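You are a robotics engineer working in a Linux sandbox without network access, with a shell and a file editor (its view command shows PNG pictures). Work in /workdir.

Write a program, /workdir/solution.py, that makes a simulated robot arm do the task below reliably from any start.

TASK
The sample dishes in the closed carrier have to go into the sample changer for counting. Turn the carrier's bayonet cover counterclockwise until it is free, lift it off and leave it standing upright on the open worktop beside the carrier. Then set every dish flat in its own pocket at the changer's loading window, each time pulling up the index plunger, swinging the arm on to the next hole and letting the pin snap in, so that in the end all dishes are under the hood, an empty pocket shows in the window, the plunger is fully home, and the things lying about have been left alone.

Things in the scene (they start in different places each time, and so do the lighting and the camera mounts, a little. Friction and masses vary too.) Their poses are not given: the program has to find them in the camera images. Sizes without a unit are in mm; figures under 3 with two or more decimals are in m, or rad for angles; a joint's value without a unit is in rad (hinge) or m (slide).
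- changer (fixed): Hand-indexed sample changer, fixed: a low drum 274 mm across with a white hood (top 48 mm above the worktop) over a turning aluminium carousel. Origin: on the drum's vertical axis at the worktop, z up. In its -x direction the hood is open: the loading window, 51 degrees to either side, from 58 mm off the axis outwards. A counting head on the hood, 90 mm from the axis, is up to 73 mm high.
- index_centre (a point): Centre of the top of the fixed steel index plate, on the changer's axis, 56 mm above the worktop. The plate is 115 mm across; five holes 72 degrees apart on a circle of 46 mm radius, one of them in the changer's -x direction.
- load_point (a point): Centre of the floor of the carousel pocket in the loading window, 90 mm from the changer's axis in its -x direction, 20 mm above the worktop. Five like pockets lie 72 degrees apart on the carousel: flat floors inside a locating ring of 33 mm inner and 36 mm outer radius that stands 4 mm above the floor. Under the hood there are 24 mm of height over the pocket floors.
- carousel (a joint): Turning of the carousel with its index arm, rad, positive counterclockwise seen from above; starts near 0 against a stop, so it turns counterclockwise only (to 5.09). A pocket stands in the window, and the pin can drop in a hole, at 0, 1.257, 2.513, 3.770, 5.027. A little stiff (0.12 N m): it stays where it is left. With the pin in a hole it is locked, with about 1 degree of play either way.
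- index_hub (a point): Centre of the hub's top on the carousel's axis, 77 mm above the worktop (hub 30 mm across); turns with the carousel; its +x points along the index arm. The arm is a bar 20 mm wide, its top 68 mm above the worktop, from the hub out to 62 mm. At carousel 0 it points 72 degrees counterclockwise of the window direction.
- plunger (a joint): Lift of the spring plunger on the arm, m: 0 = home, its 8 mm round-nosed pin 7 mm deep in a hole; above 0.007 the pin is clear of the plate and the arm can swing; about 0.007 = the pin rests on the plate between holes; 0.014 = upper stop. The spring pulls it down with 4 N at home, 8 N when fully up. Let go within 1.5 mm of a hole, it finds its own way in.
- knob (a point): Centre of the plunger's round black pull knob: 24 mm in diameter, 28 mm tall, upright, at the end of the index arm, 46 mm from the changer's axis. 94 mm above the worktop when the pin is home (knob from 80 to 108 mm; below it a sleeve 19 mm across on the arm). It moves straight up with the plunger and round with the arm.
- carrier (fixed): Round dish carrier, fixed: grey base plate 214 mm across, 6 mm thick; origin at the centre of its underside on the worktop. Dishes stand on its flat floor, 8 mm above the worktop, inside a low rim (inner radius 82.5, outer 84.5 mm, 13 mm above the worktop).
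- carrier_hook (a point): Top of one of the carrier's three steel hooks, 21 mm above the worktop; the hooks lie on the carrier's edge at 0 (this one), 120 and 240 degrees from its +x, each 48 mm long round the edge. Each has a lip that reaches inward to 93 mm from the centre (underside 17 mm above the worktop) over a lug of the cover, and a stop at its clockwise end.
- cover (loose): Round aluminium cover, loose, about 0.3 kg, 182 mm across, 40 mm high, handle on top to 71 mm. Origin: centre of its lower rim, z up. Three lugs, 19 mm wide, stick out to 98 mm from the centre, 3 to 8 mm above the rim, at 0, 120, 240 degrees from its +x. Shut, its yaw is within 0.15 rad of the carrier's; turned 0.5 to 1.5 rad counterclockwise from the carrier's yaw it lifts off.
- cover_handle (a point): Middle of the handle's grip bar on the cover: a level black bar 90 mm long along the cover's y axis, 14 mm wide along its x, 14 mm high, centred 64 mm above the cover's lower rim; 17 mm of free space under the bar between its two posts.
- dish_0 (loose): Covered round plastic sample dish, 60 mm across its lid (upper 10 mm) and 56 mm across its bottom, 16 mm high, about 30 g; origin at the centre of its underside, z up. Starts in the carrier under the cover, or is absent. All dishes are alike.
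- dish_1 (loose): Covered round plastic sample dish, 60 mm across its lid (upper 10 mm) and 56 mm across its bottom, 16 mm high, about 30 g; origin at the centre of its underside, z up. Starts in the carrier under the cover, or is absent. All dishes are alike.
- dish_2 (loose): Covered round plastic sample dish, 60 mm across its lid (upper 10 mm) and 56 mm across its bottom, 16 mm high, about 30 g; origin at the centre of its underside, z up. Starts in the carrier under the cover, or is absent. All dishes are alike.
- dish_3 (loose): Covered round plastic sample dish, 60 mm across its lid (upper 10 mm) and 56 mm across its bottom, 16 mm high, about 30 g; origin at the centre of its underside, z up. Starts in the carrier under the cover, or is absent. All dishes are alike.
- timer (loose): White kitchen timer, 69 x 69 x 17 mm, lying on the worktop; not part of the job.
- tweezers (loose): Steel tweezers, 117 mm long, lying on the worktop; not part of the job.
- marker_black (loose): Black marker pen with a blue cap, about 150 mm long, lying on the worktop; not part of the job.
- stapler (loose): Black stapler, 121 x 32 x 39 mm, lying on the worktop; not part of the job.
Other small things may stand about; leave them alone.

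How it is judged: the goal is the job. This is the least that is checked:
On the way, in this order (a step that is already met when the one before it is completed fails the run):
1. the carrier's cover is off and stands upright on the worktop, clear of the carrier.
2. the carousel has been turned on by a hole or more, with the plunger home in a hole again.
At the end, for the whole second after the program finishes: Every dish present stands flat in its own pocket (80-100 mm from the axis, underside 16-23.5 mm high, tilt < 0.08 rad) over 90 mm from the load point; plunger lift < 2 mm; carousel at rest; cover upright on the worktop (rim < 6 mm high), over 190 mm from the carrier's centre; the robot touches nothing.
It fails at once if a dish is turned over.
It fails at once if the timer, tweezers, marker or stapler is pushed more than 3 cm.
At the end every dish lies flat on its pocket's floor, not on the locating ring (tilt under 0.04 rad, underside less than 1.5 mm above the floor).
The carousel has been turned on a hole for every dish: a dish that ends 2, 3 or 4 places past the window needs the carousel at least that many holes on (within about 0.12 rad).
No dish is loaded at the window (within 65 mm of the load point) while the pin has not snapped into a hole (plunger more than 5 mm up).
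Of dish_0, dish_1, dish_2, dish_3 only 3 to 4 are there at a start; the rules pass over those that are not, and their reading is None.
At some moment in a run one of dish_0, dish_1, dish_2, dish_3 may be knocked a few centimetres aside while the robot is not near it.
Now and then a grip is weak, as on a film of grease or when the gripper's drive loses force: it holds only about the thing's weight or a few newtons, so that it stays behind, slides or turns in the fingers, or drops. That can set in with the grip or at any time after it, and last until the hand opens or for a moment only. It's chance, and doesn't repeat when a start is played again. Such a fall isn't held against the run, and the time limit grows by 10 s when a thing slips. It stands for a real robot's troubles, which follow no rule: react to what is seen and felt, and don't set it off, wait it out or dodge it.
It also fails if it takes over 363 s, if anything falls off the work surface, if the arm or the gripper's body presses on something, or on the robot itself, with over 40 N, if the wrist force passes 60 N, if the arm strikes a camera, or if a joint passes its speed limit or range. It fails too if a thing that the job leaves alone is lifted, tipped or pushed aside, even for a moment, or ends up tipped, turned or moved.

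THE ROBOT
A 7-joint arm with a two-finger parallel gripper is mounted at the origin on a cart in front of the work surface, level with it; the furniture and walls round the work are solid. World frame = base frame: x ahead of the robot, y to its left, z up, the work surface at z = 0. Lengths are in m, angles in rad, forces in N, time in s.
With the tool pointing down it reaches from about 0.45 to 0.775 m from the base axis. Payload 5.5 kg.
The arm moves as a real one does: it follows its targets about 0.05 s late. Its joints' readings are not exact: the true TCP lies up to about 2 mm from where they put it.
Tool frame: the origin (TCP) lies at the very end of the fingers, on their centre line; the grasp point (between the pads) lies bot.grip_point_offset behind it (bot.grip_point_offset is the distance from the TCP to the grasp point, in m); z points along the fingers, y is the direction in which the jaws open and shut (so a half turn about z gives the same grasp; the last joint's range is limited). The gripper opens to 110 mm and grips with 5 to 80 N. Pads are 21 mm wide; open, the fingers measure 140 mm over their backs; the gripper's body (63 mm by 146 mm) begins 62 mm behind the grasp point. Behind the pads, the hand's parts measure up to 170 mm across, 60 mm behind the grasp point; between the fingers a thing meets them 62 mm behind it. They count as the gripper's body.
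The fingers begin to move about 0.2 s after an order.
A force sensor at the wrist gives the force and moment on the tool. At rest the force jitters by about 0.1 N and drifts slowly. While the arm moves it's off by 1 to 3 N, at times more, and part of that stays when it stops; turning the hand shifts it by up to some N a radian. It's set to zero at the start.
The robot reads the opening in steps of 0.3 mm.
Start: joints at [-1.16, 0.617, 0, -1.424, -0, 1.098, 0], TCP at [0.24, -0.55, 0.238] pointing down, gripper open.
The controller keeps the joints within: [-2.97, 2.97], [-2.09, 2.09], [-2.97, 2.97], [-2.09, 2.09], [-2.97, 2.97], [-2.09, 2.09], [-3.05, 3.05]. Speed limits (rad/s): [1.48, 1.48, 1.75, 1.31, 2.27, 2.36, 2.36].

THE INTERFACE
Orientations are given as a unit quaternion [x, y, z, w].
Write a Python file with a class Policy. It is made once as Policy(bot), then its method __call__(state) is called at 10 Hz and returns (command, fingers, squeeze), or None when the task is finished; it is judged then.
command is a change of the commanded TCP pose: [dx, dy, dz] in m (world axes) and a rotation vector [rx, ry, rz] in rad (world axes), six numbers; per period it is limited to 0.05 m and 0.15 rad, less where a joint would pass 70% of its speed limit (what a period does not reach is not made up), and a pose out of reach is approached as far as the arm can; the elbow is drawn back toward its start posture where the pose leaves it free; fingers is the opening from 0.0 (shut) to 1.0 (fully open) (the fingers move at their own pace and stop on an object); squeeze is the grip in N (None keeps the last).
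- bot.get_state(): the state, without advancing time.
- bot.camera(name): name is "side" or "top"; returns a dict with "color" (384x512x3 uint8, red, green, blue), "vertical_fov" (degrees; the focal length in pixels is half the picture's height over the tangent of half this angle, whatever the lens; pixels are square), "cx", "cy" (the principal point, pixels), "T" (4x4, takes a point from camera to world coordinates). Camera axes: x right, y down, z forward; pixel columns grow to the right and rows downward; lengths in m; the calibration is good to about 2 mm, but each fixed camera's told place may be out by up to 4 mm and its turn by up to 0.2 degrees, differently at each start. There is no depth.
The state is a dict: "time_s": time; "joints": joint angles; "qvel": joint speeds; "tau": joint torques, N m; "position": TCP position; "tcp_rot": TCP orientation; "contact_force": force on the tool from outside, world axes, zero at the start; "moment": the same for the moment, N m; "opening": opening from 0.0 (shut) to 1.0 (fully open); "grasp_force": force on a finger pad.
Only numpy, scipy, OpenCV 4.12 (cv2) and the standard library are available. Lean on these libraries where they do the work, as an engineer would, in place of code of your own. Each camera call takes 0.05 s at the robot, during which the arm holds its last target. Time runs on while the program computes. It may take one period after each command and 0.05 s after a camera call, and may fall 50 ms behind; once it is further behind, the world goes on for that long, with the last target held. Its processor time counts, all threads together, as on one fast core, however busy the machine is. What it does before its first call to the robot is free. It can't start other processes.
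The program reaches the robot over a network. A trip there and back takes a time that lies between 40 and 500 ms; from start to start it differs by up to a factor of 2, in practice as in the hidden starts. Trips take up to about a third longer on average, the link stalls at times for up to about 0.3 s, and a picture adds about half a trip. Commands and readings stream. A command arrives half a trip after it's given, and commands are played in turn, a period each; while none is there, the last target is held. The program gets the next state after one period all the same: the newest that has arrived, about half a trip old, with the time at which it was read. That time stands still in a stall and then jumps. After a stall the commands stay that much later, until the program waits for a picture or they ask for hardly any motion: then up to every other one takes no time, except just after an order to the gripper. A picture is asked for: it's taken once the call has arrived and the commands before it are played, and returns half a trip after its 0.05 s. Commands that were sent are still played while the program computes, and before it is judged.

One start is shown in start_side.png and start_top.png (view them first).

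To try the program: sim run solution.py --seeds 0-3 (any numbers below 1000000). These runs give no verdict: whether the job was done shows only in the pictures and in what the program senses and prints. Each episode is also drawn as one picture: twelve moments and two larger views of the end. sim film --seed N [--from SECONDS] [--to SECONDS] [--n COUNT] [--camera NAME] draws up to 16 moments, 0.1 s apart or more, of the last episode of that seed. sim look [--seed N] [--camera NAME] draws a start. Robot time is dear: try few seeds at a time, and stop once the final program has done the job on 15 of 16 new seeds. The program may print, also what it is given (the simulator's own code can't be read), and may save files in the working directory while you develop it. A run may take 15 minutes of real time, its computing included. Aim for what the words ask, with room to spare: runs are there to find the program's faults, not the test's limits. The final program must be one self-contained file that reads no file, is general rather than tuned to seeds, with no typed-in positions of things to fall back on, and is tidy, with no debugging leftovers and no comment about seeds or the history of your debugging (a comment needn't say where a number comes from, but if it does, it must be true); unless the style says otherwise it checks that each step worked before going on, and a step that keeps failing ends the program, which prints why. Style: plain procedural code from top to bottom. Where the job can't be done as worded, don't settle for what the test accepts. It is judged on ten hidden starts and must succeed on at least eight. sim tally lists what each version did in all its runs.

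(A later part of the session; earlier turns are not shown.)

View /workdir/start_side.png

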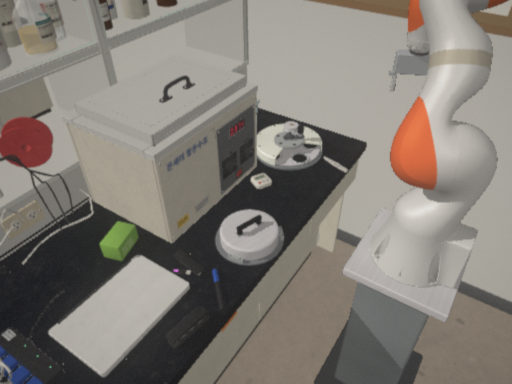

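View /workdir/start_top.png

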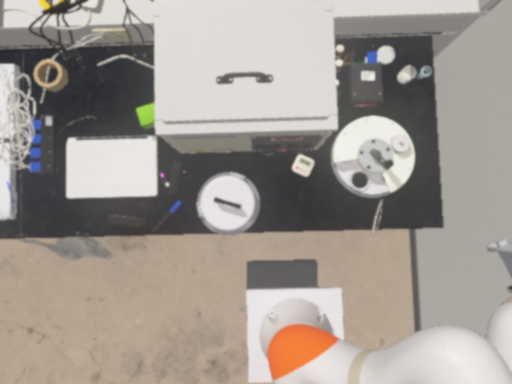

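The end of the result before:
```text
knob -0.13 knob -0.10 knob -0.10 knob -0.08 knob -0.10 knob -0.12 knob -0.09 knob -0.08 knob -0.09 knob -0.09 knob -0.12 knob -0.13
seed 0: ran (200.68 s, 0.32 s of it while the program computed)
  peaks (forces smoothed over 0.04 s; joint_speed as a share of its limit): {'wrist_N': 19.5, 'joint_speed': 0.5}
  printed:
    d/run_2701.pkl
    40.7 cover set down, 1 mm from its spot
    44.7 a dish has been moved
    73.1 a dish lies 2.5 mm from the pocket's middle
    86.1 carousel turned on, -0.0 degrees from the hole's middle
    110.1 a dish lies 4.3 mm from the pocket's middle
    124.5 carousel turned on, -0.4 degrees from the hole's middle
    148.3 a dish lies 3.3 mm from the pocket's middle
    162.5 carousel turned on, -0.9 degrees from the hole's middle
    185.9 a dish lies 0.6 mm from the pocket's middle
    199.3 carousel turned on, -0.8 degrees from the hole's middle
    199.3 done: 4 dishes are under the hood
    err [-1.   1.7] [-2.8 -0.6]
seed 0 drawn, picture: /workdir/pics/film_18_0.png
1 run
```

```bash
cd /workdir; cat > v.py <<'E'
import sys
from u import *
from solution import *
L=pickle.load(open(sys.argv[1],'rb')); s=L['scene']
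T=[]
for t,n,who,v in L['pics']:
    if n=='top':
        c=s.changer; a=rect(v,c[0]-.15,c[0]+.07,c[1]-.08,c[1]+.14,.036,.0005,grid=0)[:440,:440].copy()
        p=s.changer+.09*unit(s.window)
        cv2.drawMarker(a,(int((c[1]+.14-p[1])/.0005),int((c[0]+.07-p[0])/.0005)),(0,0,255),0,8)
        cv2.putText(a,'%.1f'%t,(5,20),0,.6,(0,0,255));T.append(a)
T=T[:12]
while len(T)%4:T.append(0*T[0])
cv2.imwrite('d/m.png',np.vstack([np.hstack(T[i:i+4]) for i in range(0,len(T),4)]))
E
python3 v.py d/run_2701.pkl; awk 'NR%4==0' d/run_2701.txt | sed -n 1,215p | cut -c1-170
```

View /workdir/d/m.png

View /workdir/pics/film_18_0.png

```text
  0.61 p  241.78 -548.50  236.77 cmd  277.40 -521.84  224.70 j 0.41 F   -0.67   -0.01    0.11 Mz 0.00 o 110.0 g 0.0 q4 -1.43 q7 0.00 locate_changer_by_touch/travel/move
  1.02 p  288.77 -513.49  220.84 cmd  352.96 -465.29  199.07 j 0.42 F    0.86   -0.10   -0.14 Mz -0.00 o 60.3 g 0.0 q4 -1.48 q7 0.10 locate_changer_by_touch/travel/move
  1.42 p  364.52 -456.76  195.18 cmd  428.51 -408.74  173.44 j 0.42 F   -0.41   -0.17   -0.96 Mz -0.00 o 60.0 g 0.0 q4 -1.51 q7 0.27 locate_changer_by_touch/travel/move
  1.82 p  440.06 -400.25  169.55 cmd  504.07 -352.20  147.81 j 0.42 F   -0.26    0.11   -0.69 Mz -0.00 o 60.0 g 0.0 q4 -1.49 q7 0.43 locate_changer_by_touch/travel/move
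  2.22 p  513.42 -345.20  144.66 cmd  541.85 -323.92  135.00 j 0.42 F   -0.68   -0.56    0.26 Mz 0.01 o 60.0 g 0.0 q4 -1.42 q7 0.57 locate_changer_by_touch/travel/move
  2.61 p  542.03 -323.71  133.95 cmd  541.85 -323.92  115.40 j 0.42 F    0.24    0.13   -0.11 Mz -0.01 o 60.0 g 0.0 q4 -1.37 q7 0.63 locate_changer_by_touch/feel_knob/mov
  3.02 p  541.91 -323.96  109.52 cmd  541.85 -323.92   87.96 j 0.42 F   -0.47   -1.20    0.94 Mz -0.01 o 60.0 g 0.0 q4 -1.38 q7 0.62 locate_changer_by_touch/feel_knob/mov
  3.42 p  541.78 -323.88   86.67 cmd  541.85 -323.92   86.00 j 0.42 F   -0.35   -0.00    0.15 Mz 0.00 o 60.0 g 0.0 q4 -1.38 q7 0.62 locate_changer_by_touch/feel_knob/cent
  4.16 p  541.70 -324.01   86.00 cmd  541.74 -323.97   86.00 j 0.42 F   -2.21   -0.96    0.98 Mz 0.01 o 23.7 g 6.0 q4 -1.38 q7 0.62 locate_changer_by_touch/feel_knob/cent
  4.90 p  541.61 -324.03   86.00 cmd  541.63 -324.02   86.00 j 0.42 F   -0.30   -0.06    0.06 Mz 0.01 o 23.7 g 6.0 q4 -1.39 q7 0.62 locate_changer_by_touch/set_fingers
  5.30 p  541.62 -324.03   86.00 cmd  541.63 -324.02   86.00 j 0.42 F   -0.15    0.15   -0.05 Mz -0.01 o 24.2 g 0.0 q4 -1.39 q7 0.62 locate_changer_by_touch/set_fingers/s
  6.03 p  541.61 -324.01   85.99 cmd  541.63 -324.02   86.00 j 0.32 F   -0.03    0.06    0.03 Mz 0.00 o 60.0 g 0.0 q4 -1.39 q7 0.62 locate_changer_by_touch/feel_knob/move
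  6.43 p  541.60 -324.01   85.98 cmd  541.63 -324.02   86.00 j -0.01 F   -0.35   -0.11   -0.21 Mz 0.00 o 60.0 g 0.0 q4 -1.39 q7 0.74 locate_changer_by_touch/feel_knob/mov
  6.83 p  541.61 -324.01   85.99 cmd  541.63 -324.02   86.00 j -0.36 F    0.70   -0.55    0.42 Mz 0.00 o 60.0 g 0.0 q4 -1.39 q7 1.04 locate_changer_by_touch/feel_knob/mov
  7.23 p  541.61 -324.01   85.99 cmd  541.63 -324.02   86.00 j -0.71 F    0.68    0.21   -0.18 Mz 0.00 o 60.0 g 0.0 q4 -1.39 q7 1.34 locate_changer_by_touch/feel_knob/mov
  7.63 p  541.62 -324.01   85.99 cmd  541.63 -324.02   86.00 j -1.04 F    0.61   -0.91   -0.16 Mz 0.01 o 60.0 g 0.0 q4 -1.39 q7 1.66 locate_changer_by_touch/feel_knob/mov
  8.03 p  541.63 -324.00   85.98 cmd  541.63 -324.02   86.00 j -1.15 F    0.80   -1.52   -0.23 Mz -0.01 o 60.0 g 0.0 q4 -1.39 q7 1.94 locate_changer_by_touch/feel_knob/ce
  8.43 p  541.63 -324.01   86.00 cmd  541.63 -324.02   86.00 j -1.15 F    0.77   -1.41    0.13 Mz -0.01 o 59.4 g 0.0 q4 -1.39 q7 2.03 locate_changer_by_touch/feel_knob/ce
  9.17 p  541.37 -323.62   85.93 cmd  541.39 -323.49   86.00 j -1.15 F   -3.12    3.61    3.56 Mz 0.04 o 23.7 g 6.0 q4 -1.39 q7 2.05 locate_changer_by_touch/feel_knob/cen
  9.90 p  541.29 -323.38   85.98 cmd  541.39 -323.49   86.00 j -1.15 F   -0.69    0.11    1.36 Mz 0.03 o 23.7 g 6.0 q4 -1.39 q7 2.07 locate_changer_by_touch/set_fingers
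 10.65 p  541.39 -323.45   85.99 cmd  541.39 -323.49   91.88 j -1.15 F    1.01   -1.26    0.17 Mz -0.01 o 60.0 g 0.0 q4 -1.39 q7 2.09 locate_changer_by_touch/move_to_heig
 11.05 p  541.33 -323.45   95.35 cmd  541.39 -323.49  123.24 j -1.15 F    1.63   -1.10   -0.07 Mz -0.01 o 60.0 g 0.0 q4 -1.39 q7 2.10 locate_changer_by_touch/move_to_heig
 11.45 p  541.43 -323.51  126.90 cmd  538.55 -320.32  135.00 j -1.15 F    0.85   -1.60   -0.66 Mz -0.01 o 60.0 g 0.0 q4 -1.38 q7 2.11 take_cover_off/travel/move
 11.85 p  535.16 -316.56  134.97 cmd  501.53 -274.29  135.00 j -1.13 F    0.69   -2.01    0.43 Mz -0.01 o 59.4 g 0.0 q4 -1.41 q7 2.13 take_cover_off/travel/move
 12.25 p  496.17 -262.72  135.01 cmd  482.23 -187.98  135.00 j -0.91 F    1.19   -0.30   -0.07 Mz -0.00 o 50.0 g 0.0 q4 -1.62 q7 2.15 take_cover_off/travel/move
 12.64 p  481.98 -177.36  135.00 cmd  478.96  -91.86  135.00 j -0.58 F    0.31   -0.34    0.38 Mz -0.01 o 50.0 g 0.0 q4 -1.79 q7 2.07 take_cover_off/travel/move
 13.05 p  478.66  -79.21  135.00 cmd  475.70    4.26  135.00 j -0.26 F    1.05   -1.33    0.28 Mz -0.01 o 50.0 g 0.0 q4 -1.88 q7 1.95 take_cover_off/travel/move
 13.45 p  475.38   16.90  135.00 cmd  472.44  100.38  135.00 j 0.07 F    0.70    0.83    1.61 Mz 0.00 o 50.0 g 0.0 q4 -1.91 q7 1.85 take_cover_off/travel/move
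 13.84 p  472.20  111.00  135.00 cmd  469.17  196.50  135.00 j 0.39 F   -0.44   -0.81    0.55 Mz -0.00 o 50.0 g 0.0 q4 -1.87 q7 1.75 take_cover_off/travel/move
 14.25 p  468.91  206.77  135.06 cmd  467.54  244.56  135.00 j 0.55 F    0.38   -0.05   -0.17 Mz -0.00 o 50.0 g 0.0 q4 -1.78 q7 1.63 take_cover_off/travel/move
 14.65 p  467.52  244.81  134.21 cmd  467.54  244.56  119.50 j 0.55 F   -0.29    0.16    0.17 Mz -0.01 o 50.0 g 0.0 q4 -1.72 q7 1.56 take_cover_off/move_to_height/move
 15.05 p  467.58  244.61  115.49 cmd  467.54  244.56   88.50 j 0.55 F   -0.47   -0.34    0.78 Mz 0.00 o 50.0 g 0.0 q4 -1.73 q7 1.54 take_cover_off/move_to_height/move
 15.45 p  467.53  244.59   84.42 cmd  467.54  244.56   62.15 j 0.55 F    0.27    0.52    0.55 Mz -0.00 o 50.0 g 0.0 q4 -1.73 q7 1.52 take_cover_off/move_to_height/move
 15.85 p  467.49  244.55   60.45 cmd  467.54  244.56   57.50 j 0.55 F   -0.12    0.17    0.09 Mz -0.00 o 50.0 g 0.0 q4 -1.73 q7 1.50 take_cover_off/centre_on/set_fingers
 16.59 p  466.69  244.24   57.43 cmd  467.54  244.56   57.50 j 0.55 F  -11.03   -5.34   10.34 Mz 0.21 o 16.6 g 6.0 q4 -1.73 q7 1.48 take_cover_off/centre_on/set_fingers/s
 17.32 p  465.24  243.22   57.45 cmd  465.39  243.24   57.50 j 0.55 F   -1.50   -0.02   -0.24 Mz 0.03 o 13.9 g 6.0 q4 -1.74 q7 1.47 take_cover_off/centre_on/settle
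 18.07 p  465.15  243.12   57.45 cmd  465.22  243.14   57.50 j 0.55 F   -0.32    0.31   -1.42 Mz 0.00 o 13.9 g 6.0 q4 -1.74 q7 1.45 take_cover_off/centre_on/settle
 18.47 p  465.15  243.10   57.44 cmd  465.22  243.14   57.50 j 0.55 F   -0.08   -0.03   -2.07 Mz 0.00 o 13.6 g 80.0 q4 -1.74 q7 1.45 take_cover_off/turn_cover/set_fingers
 19.22 p  465.15  243.08   57.43 cmd  465.22  243.14   57.98 j 0.55 F   -0.12    0.15   -1.99 Mz 0.01 o 13.6 g 80.0 q4 -1.74 q7 1.44 take_cover_off/turn_cover/move_to_hei
 19.62 p  465.14  243.11   58.06 cmd  465.22  243.14   58.70 j 0.55 F   -0.07    0.15   -2.32 Mz -0.01 o 13.6 g 80.0 q4 -1.74 q7 1.43 take_cover_off/turn_cover/settle
 20.37 p  465.14  243.10   58.63 cmd  465.18  243.11   58.70 j 0.63 F   -0.25    0.02   -2.14 Mz -0.00 o 13.6 g 80.0 q4 -1.74 q7 1.42 take_cover_off/turn_cover
 20.77 p  465.18  243.02   58.63 cmd  465.16  243.07   58.70 j 0.73 F   -0.46    0.20   -2.65 Mz -1.49 o 13.6 g 81.3 q4 -1.73 q7 1.35 take_cover_off/turn_cover
 21.17 p  465.38  242.89   58.67 cmd  465.24  243.00   58.70 j 0.83 F    1.30   -0.56   -1.88 Mz -2.34 o 14.2 g 85.6 q4 -1.72 q7 1.26 take_cover_off/turn_cover
 21.57 p  465.40  242.99   58.67 cmd  465.33  242.97   58.70 j 0.93 F   -0.06    2.77   -3.09 Mz -3.02 o 15.1 g 93.4 q4 -1.71 q7 1.18 take_cover_off/turn_cover
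 21.97 p  465.29  243.04   58.64 cmd  465.33  243.06   58.70 j 1.03 F   -0.88    0.89   -2.20 Mz -0.01 o 13.6 g 79.5 q4 -1.71 q7 1.09 take_cover_off/turn_cover
 22.36 p  465.26  243.07   58.63 cmd  465.30  243.05   58.70 j 1.13 F   -1.02    1.88   -2.43 Mz -0.08 o 13.6 g 79.5 q4 -1.70 q7 1.01 take_cover_off/turn_cover
 22.76 p  465.43  243.68   58.76 cmd  465.33  243.33   58.70 j 1.23 F   -0.30    8.02   -1.96 Mz -0.84 o 13.6 g 79.7 q4 -1.69 q7 0.92 take_cover_off/turn_cover
 23.17 p  465.54  243.82   58.75 cmd  465.43  243.59   58.70 j 1.33 F   -0.62    6.60   -2.28 Mz -2.43 o 14.2 g 85.1 q4 -1.68 q7 0.83 take_cover_off/turn_cover
 23.56 p  465.74  243.86   58.72 cmd  465.58  243.75   58.70 j 1.43 F    1.00    4.09   -2.47 Mz -3.03 o 15.1 g 92.8 q4 -1.67 q7 0.75 take_cover_off/turn_cover
 23.97 p  465.56  244.02   58.68 cmd  465.64  243.91   58.70 j 1.53 F   -1.14    2.26   -2.48 Mz -0.06 o 13.6 g 80.0 q4 -1.67 q7 0.66 take_cover_off/turn_cover
 24.71 p  465.60  243.87   58.63 cmd  465.64  243.91   58.70 j 1.53 F   -1.22   -0.54   -2.34 Mz -0.00 o 13.6 g 80.0 q4 -1.66 q7 0.58 take_cover_off/carry_cover/set_finge
 25.46 p  465.60  243.91   58.64 cmd  465.64  243.91   58.70 j 1.53 F   -1.45    0.00   -2.43 Mz -0.03 o 13.9 g 16.0 q4 -1.66 q7 0.56 take_cover_off/carry_cover/set_finge
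 25.86 p  465.57  243.89   58.97 cmd  465.64  243.91   64.46 j 1.53 F   -1.17   -0.22   -2.29 Mz -0.01 o 13.9 g 16.0 q4 -1.66 q7 0.55 take_cover_off/carry_cover/move_to_h
 26.25 p  465.57  243.87   65.88 cmd  465.64  243.91   75.98 j 1.53 F   -1.19   -0.54   -2.35 Mz -0.01 o 13.9 g 16.0 q4 -1.66 q7 0.54 take_cover_off/carry_cover/move_to_h
 26.66 p  465.58  243.88   77.66 cmd  465.64  243.91   85.77 j 1.53 F   -1.21    0.30   -2.12 Mz -0.01 o 13.9 g 16.0 q4 -1.66 q7 0.53 take_cover_off/carry_cover/move_to_h
 27.57 p  465.59  243.87   87.43 cmd  465.64  243.91   87.50 j 1.53 F   -1.07   -0.45   -2.39 Mz -0.01 o 13.9 g 16.0 q4 -1.66 q7 0.52 take_cover_off/carry_cover/settle
 27.96 p  465.38  242.47   87.43 cmd  461.51  215.33   87.50 j 1.54 F   -1.06   -0.23   -2.70 Mz -0.01 o 13.9 g 16.0 q4 -1.67 q7 0.51 take_cover_off/carry_cover/move
 28.36 p  460.43  207.91   87.44 cmd  453.24  158.17   87.50 j 1.57 F   -1.55    0.23   -1.89 Mz -0.02 o 13.9 g 16.0 q4 -1.73 q7 0.44 take_cover_off/carry_cover/move
 28.77 p  451.99  149.44   87.45 cmd  444.97  101.02   87.50 j 1.60 F   -1.61   -1.01   -2.46 Mz -0.02 o 13.9 g 16.0 q4 -1.81 q7 0.32 take_cover_off/carry_cover/move
 29.17 p  443.71   92.29   87.44 cmd  437.11   46.72   87.50 j 1.63 F    0.10   -1.19   -2.25 Mz -0.01 o 13.9 g 16.0 q4 -1.88 q7 0.19 take_cover_off/carry_cover/move
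 29.57 p  436.31   41.38   87.45 cmd  434.63   29.57   87.50 j 1.64 F   -1.43   -0.58   -2.32 Mz -0.01 o 13.9 g 16.0 q4 -1.92 q7 0.07 take_cover_off/carry_cover/settle
 30.15 p  434.58   29.59   87.45 cmd  434.63   29.57   83.10 j 1.64 F   -1.34   -0.45   -2.32 Mz -0.02 o 13.9 g 16.0 q4 -1.93 q7 0.04 take_cover_off/carry_cover/move_to_h
 30.70 p  434.60   29.57   84.83 cmd  434.63   29.57   69.90 j 1.64 F   -1.44   -0.22   -2.04 Mz -0.01 o 13.9 g 16.0 q4 -1.93 q7 0.04 take_cover_off/carry_cover/move_to_h
 31.10 p  434.57   29.59   72.22 cmd  434.63   29.57   65.30 j 1.64 F   -1.32   -0.64   -2.11 Mz -0.01 o 13.9 g 16.0 q4 -1.93 q7 0.04 take_cover_off/carry_cover/move_to_h
 31.50 p  434.56   29.58   65.41 cmd  434.63   29.57   62.50 j 1.64 F   -1.30   -0.36   -2.37 Mz -0.01 o 13.9 g 16.0 q4 -1.93 q7 0.03 take_cover_off/carry_cover/move_to_h
 31.89 p  434.59   29.58   63.34 cmd  434.63   29.57   58.50 j 1.64 F   -1.23   -0.35   -2.22 Mz -0.00 o 13.9 g 16.0 q4 -1.93 q7 0.03 take_cover_off/carry_cover/move_to_h
 32.30 p  434.59   29.57   59.26 cmd  434.63   29.57   54.50 j 1.64 F   -0.93   -0.55   -2.33 Mz -0.01 o 13.9 g 16.0 q4 -1.93 q7 0.03 take_cover_off/carry_cover/move_to_h
 32.70 p  434.59   29.58   55.27 cmd  434.63   29.57   52.50 j 1.64 F   -1.04   -0.42   -2.02 Mz -0.01 o 13.9 g 16.0 q4 -1.93 q7 0.03 take_cover_off/carry_cover/move_to_h
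 33.58 p  434.58   29.58   52.45 cmd  434.63   29.57   52.00 j 1.64 F   -1.06   -0.29   -2.20 Mz -0.01 o 13.9 g 16.0 q4 -1.93 q7 0.02 take_cover_off/carry_cover/settle
 34.65 p  434.57   29.58   51.45 cmd  434.63   29.57   51.50 j 1.64 F   -1.21   -0.59   -1.84 Mz -0.01 o 13.9 g 16.0 q4 -1.93 q7 0.02 take_cover_off/carry_cover/settle
 35.38 p  434.60   29.56   51.27 cmd  434.63   29.57   51.00 j 1.64 F   -4.85   -1.05   19.56 Mz -0.01 o 13.9 g 16.0 q4 -1.93 q7 0.02 take_cover_off/set_fingers
 35.78 p  434.60   29.57   51.27 cmd  434.63   29.57   51.00 j 1.64 F   -4.92   -0.87   19.41 Mz -0.02 o 13.9 g 16.0 q4 -1.93 q7 0.02 take_cover_off/set_fingers/settle
 36.54 p  434.63   29.58   51.00 cmd  434.63   29.57   63.60 j 1.64 F   -1.41   -0.39    0.08 Mz -0.01 o 50.0 g 0.0 q4 -1.93 q7 0.02 take_cover_off/look/move_to_height/mo
 36.94 p  434.57   29.58   67.95 cmd  434.63   29.57  103.50 j 1.64 F   -0.90   -0.42   -0.25 Mz -0.01 o 50.0 g 0.0 q4 -1.93 q7 0.02 take_cover_off/look/move_to_height/mo
 37.34 p  434.66   29.56  109.02 cmd  434.63   29.57  132.90 j 1.64 F   -0.90   -0.03    0.83 Mz -0.00 o 50.0 g 0.0 q4 -1.93 q7 0.01 take_cover_off/look/move_to_height/mo
 37.74 p  434.69   29.59  134.08 cmd  439.25    2.84  141.00 j 1.64 F   -1.30   -0.51    0.36 Mz -0.01 o 50.0 g 0.0 q4 -1.92 q7 0.01 take_cover_off/look/travel/move
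 38.14 p  440.93   -6.31  143.07 cmd  453.88  -81.83  160.00 j 1.64 F   -1.90    0.76    0.44 Mz -0.02 o 50.0 g 0.0 q4 -1.91 q7 -0.07 take_cover_off/look/travel/move
 38.53 p  455.71  -91.62  162.20 cmd  469.28 -170.95  180.00 j 1.64 F   -1.28   -0.68    1.03 Mz -0.01 o 50.0 g 0.0 q4 -1.86 q7 -0.25 take_cover_off/look/travel/move
 38.94 p  471.42 -182.61  182.62 cmd  478.55 -260.78  197.00 j 1.64 F   -0.30   -0.28   -0.20 Mz -0.02 o 50.0 g 0.0 q4 -1.76 q7 -0.44 take_cover_off/look/travel/move
 39.34 p  477.55 -272.83  198.08 cmd  459.22 -353.89  200.00 j 1.64 F   -1.37    0.53    0.51 Mz -0.01 o 50.0 g 0.0 q4 -1.63 q7 -0.60 take_cover_off/look/travel/move
 39.74 p  456.52 -363.95  200.00 cmd  446.49 -400.80  200.00 j 1.64 F   -1.33   -1.49   -0.30 Mz -0.01 o 50.0 g 0.0 q4 -1.51 q7 -0.76 take_cover_off/look/travel/move
 41.24 p  446.50 -400.79  200.00 cmd  450.30 -386.73  199.99 j 1.64 F   -1.23   -0.25    0.12 Mz -0.01 o 50.0 g 0.0 q4 -1.45 q7 -0.82 load_dishes/pick_dish/travel/move
 41.64 p  452.56 -378.38  199.98 cmd  471.94 -306.98  199.99 j 1.64 F   -1.55   -1.06    0.12 Mz -0.01 o 69.5 g 0.0 q4 -1.49 q7 -0.78 load_dishes/pick_dish/travel/move
 42.04 p  474.87 -292.66  199.66 cmd  478.61 -212.84  194.08 j 1.60 F   -0.10   -1.10   -0.02 Mz -0.01 o 73.9 g 0.0 q4 -1.60 q7 -0.63 load_dishes/pick_dish/travel/move
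 42.44 p  476.98 -198.40  192.31 cmd  466.48 -118.39  182.27 j 1.53 F   -1.55   -0.90    0.61 Mz -0.00 o 73.9 g 0.0 q4 -1.74 q7 -0.42 load_dishes/pick_dish/travel/move
 42.84 p  465.04 -105.96  180.74 cmd  454.34  -23.94  170.45 j 1.47 F    0.43   -0.89   -0.13 Mz -0.01 o 73.9 g 0.0 q4 -1.87 q7 -0.18 load_dishes/pick_dish/travel/move
 43.24 p  452.90  -11.50  168.91 cmd  442.21   70.51  158.63 j 1.40 F   -1.48   -0.04    0.49 Mz -0.01 o 73.9 g 0.0 q4 -1.94 q7 0.09 load_dishes/pick_dish/travel/move
 43.64 p  440.77   82.93  157.10 cmd  430.08  164.96  146.82 j 1.33 F    0.13   -1.05    0.04 Mz 0.00 o 73.9 g 0.0 q4 -1.96 q7 0.38 load_dishes/pick_dish/travel/move
 44.04 p  428.62  177.34  145.27 cmd  419.77  245.24  136.77 j 1.27 F   -0.73   -0.82    0.96 Mz -0.01 o 73.9 g 0.0 q4 -1.92 q7 0.66 load_dishes/pick_dish/travel/move
 44.84 p  417.93  259.42  134.99 cmd  417.95  259.41  135.00 j 1.26 F   -1.03   -0.07   -0.02 Mz -0.01 o 73.9 g 0.0 q4 -1.85 q7 0.88 load_dishes/look/move_to_height/move
< truncated lines 91-127 >
...ght
 62.20 p  512.15  225.58   89.35 cmd  503.88  225.56   92.00 j 1.52 F   -1.12   -0.37   -0.05 Mz -0.01 o 58.5 g 12.0 q4 -1.64 q7 0.47 load_dishes/place_dish/travel/move
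 62.60 p  500.52  222.75   91.98 cmd  484.67  177.00   92.00 j 1.44 F   -0.74    0.90   -0.85 Mz -0.01 o 58.5 g 12.0 q4 -1.68 q7 0.48 load_dishes/place_dish/travel/move
 63.00 p  484.69  162.42   92.00 cmd  484.67   79.87   92.00 j 1.28 F   -2.00    0.12   -0.74 Mz -0.01 o 58.5 g 12.0 q4 -1.80 q7 0.46 load_dishes/place_dish/travel/move
 63.40 p  484.80   65.07   92.00 cmd  484.67  -17.25   92.00 j 1.13 F   -0.64   -0.75   -0.96 Mz -0.01 o 58.5 g 12.0 q4 -1.86 q7 0.40 load_dishes/place_dish/travel/move
 63.80 p  484.79  -32.03   92.00 cmd  484.67 -114.38   92.00 j 0.97 F    0.78    0.56   -1.47 Mz -0.01 o 58.5 g 12.0 q4 -1.87 q7 0.33 load_dishes/place_dish/travel/move
 64.20 p  484.81 -129.14   92.00 cmd  484.67 -211.51   92.00 j 0.81 F   -0.81   -0.08    0.10 Mz -0.01 o 58.5 g 12.0 q4 -1.82 q7 0.27 load_dishes/place_dish/travel/move
 64.60 p  486.85 -222.21   92.01 cmd  510.72 -243.81   92.00 j 0.74 F   -0.89    0.59    0.49 Mz 0.00 o 58.5 g 12.0 q4 -1.72 q7 0.25 load_dishes/place_dish/travel/move
 65.34 p  521.88 -236.85   91.99 cmd  521.89 -236.85   92.00 j 0.74 F   -0.63    0.07   -0.18 Mz -0.01 o 58.5 g 12.0 q4 -1.59 q7 0.32 load_dishes/place_dish/settle
 65.57 p  521.88 -236.83   91.98 cmd  521.89 -236.85   82.67 j 0.74 F   -0.53    0.15   -0.21 Mz -0.00 o 58.5 g 12.0 q4 -1.59 q7 0.32 load_dishes/place_dish/move_to_heigh
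 66.13 p  521.91 -236.86   84.78 cmd  521.89 -236.85   64.00 j 0.74 F   -0.51    0.44   -0.45 Mz -0.00 o 58.5 g 12.0 q4 -1.59 q7 0.33 load_dishes/place_dish/move_to_heigh
 66.53 p  521.89 -236.85   66.59 cmd  521.89 -236.85   45.33 j 0.74 F   -0.78    0.04   -0.26 Mz -0.00 o 58.5 g 12.0 q4 -1.59 q7 0.34 load_dishes/place_dish/move_to_heigh
 66.94 p  521.88 -236.86   47.55 cmd  521.89 -236.85   36.00 j 0.74 F   -0.39    0.59   -0.06 Mz 0.00 o 58.5 g 12.0 q4 -1.59 q7 0.35 load_dishes/place_dish/move_to_height
 67.34 p  521.85 -236.83   36.39 cmd  521.89 -236.85   33.71 j 0.74 F   -0.53    0.12   -0.26 Mz -0.01 o 58.5 g 12.0 q4 -1.59 q7 0.36 load_dishes/place_dish/move_to_heigh
 67.74 p  521.87 -236.85   34.14 cmd  521.89 -236.85   29.37 j 0.74 F   -0.24    0.05   -0.13 Mz -0.00 o 58.5 g 12.0 q4 -1.59 q7 0.36 load_dishes/place_dish/move_to_heigh
 68.14 p  521.88 -236.84   29.79 cmd  521.89 -236.85   28.00 j 0.74 F   -0.53   -0.07   -0.34 Mz -0.00 o 58.5 g 12.0 q4 -1.59 q7 0.37 load_dishes/place_dish/settle
 68.98 p  521.88 -236.85   27.99 cmd  521.89 -236.85   28.00 j 0.74 F   -0.46   -0.09   -0.18 Mz -0.01 o 58.5 g 12.0 q4 -1.59 q7 0.38 load_dishes/place_dish/set_fingers
 69.72 p  521.89 -236.85   28.01 cmd  521.89 -236.85   30.38 j 0.74 F   -0.40    0.06    0.00 Mz -0.00 o 73.9 g 0.0 q4 -1.59 q7 0.38 load_dishes/look/move_to_height/move
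 70.12 p  521.82 -236.81   32.77 cmd  521.89 -236.85   63.67 j 0.74 F    0.06    0.50   -0.47 Mz -0.01 o 73.9 g 0.0 q4 -1.59 q7 0.38 load_dishes/look/move_to_height/move
 70.53 p  521.91 -236.87   70.91 cmd  521.89 -236.85  111.22 j 0.74 F    0.06    0.01   -0.23 Mz -0.01 o 73.9 g 0.0 q4 -1.59 q7 0.39 load_dishes/look/move_to_height/move
 70.92 p  521.96 -236.88  117.10 cmd  521.89 -236.85  135.00 j 0.74 F    0.63   -0.27    0.08 Mz 0.00 o 73.9 g 0.0 q4 -1.59 q7 0.39 load_dishes/look/move_to_height/move
 71.33 p  520.86 -239.17  136.04 cmd  503.04 -277.84  151.25 j 0.74 F   -0.27    0.94   -0.00 Mz 0.00 o 73.9 g 0.0 q4 -1.58 q7 0.39 load_dishes/look/travel/move
 71.72 p  497.49 -290.12  156.14 cmd  465.34 -359.81  183.75 j 0.74 F   -0.08    0.21    1.13 Mz -0.01 o 73.9 g 0.0 q4 -1.57 q7 0.29 load_dishes/look/travel/move
 72.12 p  460.74 -370.02  187.76 cmd  446.49 -400.80  200.00 j 0.74 F    0.12   -0.56   -0.47 Mz 0.00 o 73.9 g 0.0 q4 -1.50 q7 0.14 load_dishes/look/travel/move
 73.19 p  446.50 -400.80  200.00 cmd  455.98 -393.07  193.50 j 0.71 F   -0.31    0.18    0.12 Mz -0.01 o 73.9 g 0.0 q4 -1.45 q7 0.09 load_dishes/index_carousel/swing_arm/
 73.59 p  461.67 -388.59  189.66 cmd  509.75 -349.26  156.67 j 0.53 F   -0.29   -1.18    0.87 Mz 0.00 o 53.8 g 0.0 q4 -1.45 q7 0.17 load_dishes/index_carousel/swing_arm/t
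 73.99 p  517.58 -342.86  151.33 cmd  541.39 -323.49  135.00 j 0.42 F    0.45    0.22    0.24 Mz 0.00 o 50.0 g 0.0 q4 -1.41 q7 0.45 load_dishes/index_carousel/swing_arm/t
 74.72 p  541.39 -323.49  135.00 cmd  541.39 -323.49  129.12 j 0.42 F   -0.11    0.12    0.23 Mz -0.00 o 50.0 g 0.0 q4 -1.38 q7 0.57 load_dishes/index_carousel/swing_arm/
 75.12 p  541.46 -323.53  128.04 cmd  541.39 -323.49   97.76 j 0.42 F    0.03    0.77    0.82 Mz -0.00 o 50.0 g 0.0 q4 -1.38 q7 0.58 load_dishes/index_carousel/swing_arm/
 75.52 p  541.34 -323.45   96.59 cmd  541.39 -323.49   86.00 j 0.42 F    0.07    0.32   -0.45 Mz -0.00 o 50.0 g 0.0 q4 -1.39 q7 0.58 load_dishes/index_carousel/swing_arm/
 75.92 p  541.37 -323.47   85.97 cmd  541.39 -323.49   86.00 j 0.42 F   -0.13    0.22    0.20 Mz 0.00 o 50.0 g 0.0 q4 -1.39 q7 0.58 load_dishes/index_carousel/swing_arm/f
 76.69 p  541.32 -323.52   86.00 cmd  541.39 -323.49   86.00 j 0.42 F   -0.91    0.27    0.89 Mz -0.00 o 23.7 g 15.9 q4 -1.39 q7 0.59 load_dishes/index_carousel/swing_arm
 77.09 p  541.28 -323.47   86.11 cmd  541.39 -323.49   89.67 j 0.42 F    0.03   -0.36   -5.05 Mz -0.00 o 23.7 g 16.0 q4 -1.39 q7 0.59 load_dishes/index_carousel/swing_arm
 77.49 p  541.29 -323.46   90.57 cmd  541.39 -323.49   95.90 j 0.42 F    0.74   -0.70   -5.58 Mz -0.01 o 23.7 g 16.0 q4 -1.39 q7 0.59 load_dishes/index_carousel/swing_arm
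 78.22 p  541.24 -323.50   96.74 cmd  541.39 -323.49   97.00 j 0.42 F    0.54   -1.52   -7.75 Mz 0.00 o 23.7 g 16.0 q4 -1.39 q7 0.60 load_dishes/index_carousel/swing_arm/
 78.62 p  541.27 -323.46   96.74 cmd  541.91 -324.62   97.00 j 0.45 F    0.82   -1.04   -7.74 Mz -0.00 o 23.7 g 16.0 q4 -1.39 q7 0.60 load_dishes/index_carousel/swing_arm
 78.88 p  541.49 -323.89   96.70 cmd  544.49 -329.26   97.00 j 0.56 F    0.48    0.83   -7.55 Mz -0.14 o 23.7 g 16.0 q4 -1.38 q7 0.59 load_dishes/index_carousel/swing_arm
 79.42 p  542.99 -326.68   96.72 cmd  549.83 -336.14   97.00 j 0.75 F    1.29    0.85   -7.33 Mz -0.13 o 23.7 g 16.0 q4 -1.37 q7 0.53 load_dishes/index_carousel/swing_arm
 79.83 p  547.31 -332.88   96.72 cmd  558.07 -343.07   97.00 j 0.99 F    2.21    1.78   -7.37 Mz -0.15 o 23.7 g 16.0 q4 -1.35 q7 0.38 load_dishes/index_carousel/swing_arm
 80.22 p  554.53 -339.92   96.73 cmd  568.10 -348.04   97.00 j 1.23 F    3.35    3.92   -7.28 Mz -0.18 o 23.7 g 16.0 q4 -1.31 q7 0.18 load_dishes/index_carousel/swing_arm
 80.62 p  564.09 -345.70   96.70 cmd  577.77 -350.30   97.00 j 1.45 F    3.25    5.70   -7.20 Mz -0.24 o 23.7 g 16.0 q4 -1.26 q7 -0.04 load_dishes/index_carousel/swing_ar
 81.03 p  574.19 -348.89   96.66 cmd  584.91 -350.61   97.00 j 1.60 F    3.62    6.74   -8.12 Mz -0.30 o 23.7 g 16.0 q4 -1.22 q7 -0.25 load_dishes/index_carousel/swing_ar
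 81.42 p  582.46 -349.68   96.58 cmd  588.17 -350.38   97.00 j 1.68 F    1.24    8.90   -7.57 Mz -0.29 o 23.7 g 16.0 q4 -1.19 q7 -0.43 load_dishes/index_carousel/swing_ar
 82.38 p  588.40 -349.40   96.57 cmd  588.31 -350.37   97.00 j 1.68 F    1.36    9.05   -7.37 Mz -0.30 o 23.7 g 16.0 q4 -1.16 q7 -0.56 load_dishes/index_carousel/swing_ar
 82.78 p  588.36 -349.46   96.57 cmd  588.31 -350.37   97.00 j 1.68 F    0.31    6.17   -5.36 Mz -0.03 o 24.2 g 2.6 q4 -1.16 q7 -0.57 load_dishes/index_carousel/swing_arm
 83.51 p  588.31 -350.39   97.01 cmd  588.31 -350.37  108.40 j 1.68 F   -1.31   -0.48    0.01 Mz -0.01 o 50.0 g 0.0 q4 -1.16 q7 -0.58 load_dishes/index_carousel/look/move
 83.92 p  588.27 -350.34  112.94 cmd  588.31 -350.37  133.10 j 1.68 F   -0.88   -0.58    0.55 Mz -0.02 o 50.0 g 0.0 q4 -1.16 q7 -0.59 load_dishes/index_carousel/look/move
 84.32 p  588.37 -350.39  134.36 cmd  564.00 -359.01  146.14 j 1.68 F   -1.09   -0.40   -0.24 Mz -0.01 o 50.0 g 0.0 q4 -1.15 q7 -0.60 load_dishes/index_carousel/look/trav
 84.72 p  554.28 -362.42  150.58 cmd  487.01 -386.39  181.43 j 1.68 F   -2.15    0.82    0.08 Mz -0.01 o 50.0 g 0.0 q4 -1.24 q7 -0.65 load_dishes/index_carousel/look/trav
 85.12 p  477.04 -390.14  186.08 cmd  446.49 -400.80  200.00 j 1.68 F   -1.91   -0.22    0.54 Mz -0.01 o 50.0 g 0.0 q4 -1.41 q7 -0.76 load_dishes/index_carousel/look/trav
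 86.58 p  446.50 -400.81  200.01 cmd  450.32 -386.72  200.01 j 1.68 F   -1.29   -0.54   -0.05 Mz -0.01 o 50.0 g 0.0 q4 -1.45 q7 -0.82 load_dishes/pick_dish/travel/move
 86.98 p  452.25 -379.55  199.98 cmd  471.95 -306.98  200.01 j 1.68 F   -1.35   -1.84    1.04 Mz -0.00 o 69.5 g 0.0 q4 -1.49 q7 -0.78 load_dishes/pick_dish/travel/move
 87.38 p  474.62 -294.60  199.67 cmd  480.94 -212.06  193.17 j 1.83 F   -1.82   -0.14   -0.58 Mz -0.02 o 73.9 g 0.0 q4 -1.60 q7 -0.64 load_dishes/pick_dish/travel/move
 87.78 p  480.31 -201.41  191.66 cmd  473.46 -116.04  179.48 j 2.14 F   -0.96   -0.43   -0.55 Mz -0.01 o 73.9 g 0.0 q4 -1.73 q7 -0.64 load_dishes/pick_dish/travel/move
 88.18 p  472.61 -103.41  177.68 cmd  465.98  -20.02  165.79 j 2.45 F    0.52   -1.05   -0.56 Mz -0.01 o 73.9 g 0.0 q4 -1.85 q7 -0.73 load_dishes/pick_dish/travel/move
 88.58 p  465.13   -7.41  163.99 cmd  458.50   76.00  152.11 j 2.76 F   -1.00   -0.39   -1.56 Mz -0.02 o 73.9 g 0.0 q4 -1.91 q7 -0.80 load_dishes/pick_dish/travel/move
 88.97 p  457.82   86.58  150.60 cmd  451.40  167.21  139.11 j 3.05 F   -1.41   -0.97    0.18 Mz -0.02 o 73.9 g 0.0 q4 -1.92 q7 -0.85 load_dishes/pick_dish/travel/move
 89.38 p  450.80  174.95  138.01 cmd  449.16  196.02  133.04 j 3.14 F   -1.50   -1.68    0.50 Mz -0.02 o 73.9 g 0.0 q4 -1.87 q7 -0.91 load_dishes/pick_dish/feel_down/move
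 90.13 p  449.20  196.03  130.71 cmd  449.16  196.02  105.55 j 3.14 F   -0.74   -2.38    0.52 Mz -0.02 o 73.9 g 0.0 q4 -1.85 q7 -0.95 load_dishes/pick_dish/feel_down/move
 90.53 p  449.17  196.03   99.58 cmd  449.16  196.02   66.27 j 3.14 F   -1.99   -2.44   -0.52 Mz -0.02 o 73.9 g 0.0 q4 -1.86 q7 -0.95 load_dishes/pick_dish/feel_down/move
 90.93 p  449.17  196.03   60.29 cmd  449.16  196.02   32.89 j 3.14 F   -1.05   -2.10   -0.04 Mz -0.02 o 73.9 g 0.0 q4 -1.86 q7 -0.96 load_dishes/pick_dish/feel_down/move
 91.67 p  449.14  196.00   26.99 cmd  449.16  196.02   27.00 j 3.14 F   -0.82   -2.10    0.35 Mz -0.02 o 73.9 g 0.0 q4 -1.85 q7 -0.97 load_dishes/pick_dish/feel_down/sett
 92.07 p  449.15  196.00   26.96 cmd  449.16  196.02   26.45 j 3.14 F   -0.95   -2.09    0.14 Mz -0.02 o 73.9 g 0.0 q4 -1.85 q7 -0.99 load_dishes/pick_dish/feel_down/move
 92.47 p  449.14  196.01   26.66 cmd  449.16  196.02   25.35 j 3.14 F   -0.86   -1.96    0.10 Mz -0.02 o 73.9 g 0.0 q4 -1.85 q7 -1.00 load_dishes/pick_dish/feel_down/move
 92.87 p  449.14  196.00   25.73 cmd  449.16  196.02   24.25 j 3.14 F   -0.81   -2.04    0.14 Mz -0.03 o 73.9 g 0.0 q4 -1.85 q7 -1.01 load_dishes/pick_dish/feel_down/move
 93.27 p  449.14  196.01   24.62 cmd  449.16  196.02   23.15 j 3.14 F   -0.64   -1.92    0.36 Mz -0.02 o 73.9 g 0.0 q4 -1.85 q7 -1.03 load_dishes/pick_dish/feel_down/move
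 93.67 p  449.15  196.00   23.53 cmd  449.16  196.02   22.05 j 3.14 F   -0.93   -2.04    0.08 Mz -0.02 o 73.9 g 0.0 q4 -1.85 q7 -1.04 load_dishes/pick_dish/feel_down/move
 94.07 p  449.14  196.00   22.42 cmd  449.16  196.02   20.95 j 3.14 F   -0.89   -2.00    0.10 Mz -0.02 o 73.9 g 0.0 q4 -1.85 q7 -1.05 load_dishes/pick_dish/feel_down/move
 94.47 p  449.15  195.99   21.33 cmd  449.16  196.02   19.85 j 3.14 F   -0.68   -1.92    0.23 Mz -0.03 o 73.9 g 0.0 q4 -1.85 q7 -1.06 load_dishes/pick_dish/feel_down/move
 94.87 p  449.14  196.01   20.23 cmd  449.16  196.02   18.75 j 3.14 F   -0.71   -2.03    0.14 Mz -0.02 o 73.9 g 0.0 q4 -1.85 q7 -1.07 load_dishes/pick_dish/feel_down/move
 95.26 p  449.15  195.98   19.15 cmd  449.16  196.02   17.65 j 3.14 F   -1.05   -1.93    0.09 Mz -0.02 o 73.9 g 0.0 q4 -1.85 q7 -1.08 load_dishes/pick_dish/feel_down/move
 95.66 p  449.15  196.01   18.06 cmd  449.16  196.02   16.55 j 3.14 F   -1.03   -2.21    0.15 Mz -0.02 o 73.9 g 0.0 q4 -1.85 q7 -1.08 load_dishes/pick_dish/feel_down/move
 96.06 p  449.15  196.01   16.95 cmd  449.16  196.02   16.00 j 3.14 F   -0.89   -2.02    0.09 Mz -0.01 o 73.9 g 0.0 q4 -1.85 q7 -1.09 load_dishes/pick_dish/feel_down/move
 96.46 p  449.15  196.00   16.10 cmd  449.16  196.02   16.00 j 3.14 F   -0.86   -1.83    0.09 Mz -0.02 o 73.9 g 0.0 q4 -1.85 q7 -1.10 load_dishes/pick_dish/set_fingers
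 97.40 p  449.14  195.99   15.99 cmd  449.16  196.02   20.56 j 3.14 F   -0.89   -2.00   -0.11 Mz -0.03 o 58.5 g 12.0 q4 -1.85 q7 -1.11 load_dishes/pick_dish/move_to_heigh
 97.80 p  449.10  195.98   22.89 cmd  449.16  196.02   46.40 j 3.14 F   -0.78   -2.64   -0.13 Mz -0.02 o 58.5 g 12.0 q4 -1.85 q7 -1.11 load_dishes/pick_dish/move_to_heigh
 98.20 p  449.17  196.01   50.39 cmd  449.16  196.02   76.80 j 3.14 F   -0.86   -1.88   -0.87 Mz -0.02 o 58.5 g 12.0 q4 -1.86 q7 -1.12 load_dishes/pick_dish/move_to_heigh
 98.60 p  449.18  196.02   80.02 cmd  449.16  196.02   92.00 j 3.14 F   -0.05   -1.34   -0.32 Mz -0.02 o 58.5 g 12.0 q4 -1.86 q7 -1.13 load_dishes/pick_dish/move_to_heigh
 99.00 p  449.33  194.35   92.04 cmd  451.79  162.23   92.00 j 2.96 F   -0.73   -1.32    0.60 Mz -0.02 o 58.5 g 12.0 q4 -1.86 q7 -1.13 load_dishes/place_dish/travel/move
 99.40 p  452.49  153.47   91.97 cmd  457.05   94.67   92.00 j 2.61 F   -0.31   -2.03    0.23 Mz -0.01 o 58.5 g 12.0 q4 -1.90 q7 -1.04 load_dishes/place_dish/travel/move
 99.80 p  457.78   85.77   91.98 cmd  462.31   27.10   92.00 j 2.25 F   -0.88   -1.63   -1.70 Mz -0.01 o 58.5 g 12.0 q4 -1.93 q7 -0.90 load_dishes/place_dish/travel/move
100.20 p  463.04   18.19   91.99 cmd  467.57  -40.47   92.00 j 1.89 F   -1.67   -1.05   -0.51 Mz -0.01 o 58.5 g 12.0 q4 -1.94 q7 -0.75 load_dishes/place_dish/travel/move
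100.60 p  468.31  -49.36   91.99 cmd  472.84 -108.04   92.00 j 1.54 F   -2.07   -0.35    0.15 Mz -0.01 o 58.5 g 12.0 q4 -1.92 q7 -0.60 load_dishes/place_dish/travel/move
101.00 p  473.57 -116.91   91.98 cmd  478.10 -175.61   92.00 j 1.18 F   -0.50    0.79    0.04 Mz -0.00 o 58.5 g 12.0 q4 -1.87 q7 -0.43 load_dishes/place_dish/travel/move
101.39 p  478.73 -183.07   91.98 cmd  486.82 -237.48   92.00 j 0.84 F   -1.36   -0.03    0.54 Mz -0.00 o 58.5 g 12.0 q4 -1.79 q7 -0.23 load_dishes/place_dish/travel/move
101.80 p  490.98 -240.72   92.02 cmd  518.22 -239.20   92.00 j 0.74 F   -0.98   -0.82   -0.15 Mz -0.00 o 58.5 g 12.0 q4 -1.68 q7 0.00 load_dishes/place_dish/travel/move
102.55 p  521.91 -236.88   91.98 cmd  521.94 -236.88   91.07 j 0.74 F   -0.26    0.02   -0.30 Mz 0.00 o 58.5 g 12.0 q4 -1.59 q7 0.15 load_dishes/place_dish/move_to_height
102.95 p  521.94 -236.91   89.95 cmd  521.94 -236.88   78.00 j 0.74 F   -0.37    0.24    0.35 Mz -0.00 o 58.5 g 12.0 q4 -1.59 q7 0.18 load_dishes/place_dish/move_to_heigh
103.34 p  521.92 -236.91   75.53 cmd  521.94 -236.88   59.33 j 0.74 F   -0.55    0.78    0.19 Mz -0.00 o 58.5 g 12.0 q4 -1.59 q7 0.20 load_dishes/place_dish/move_to_heigh
```

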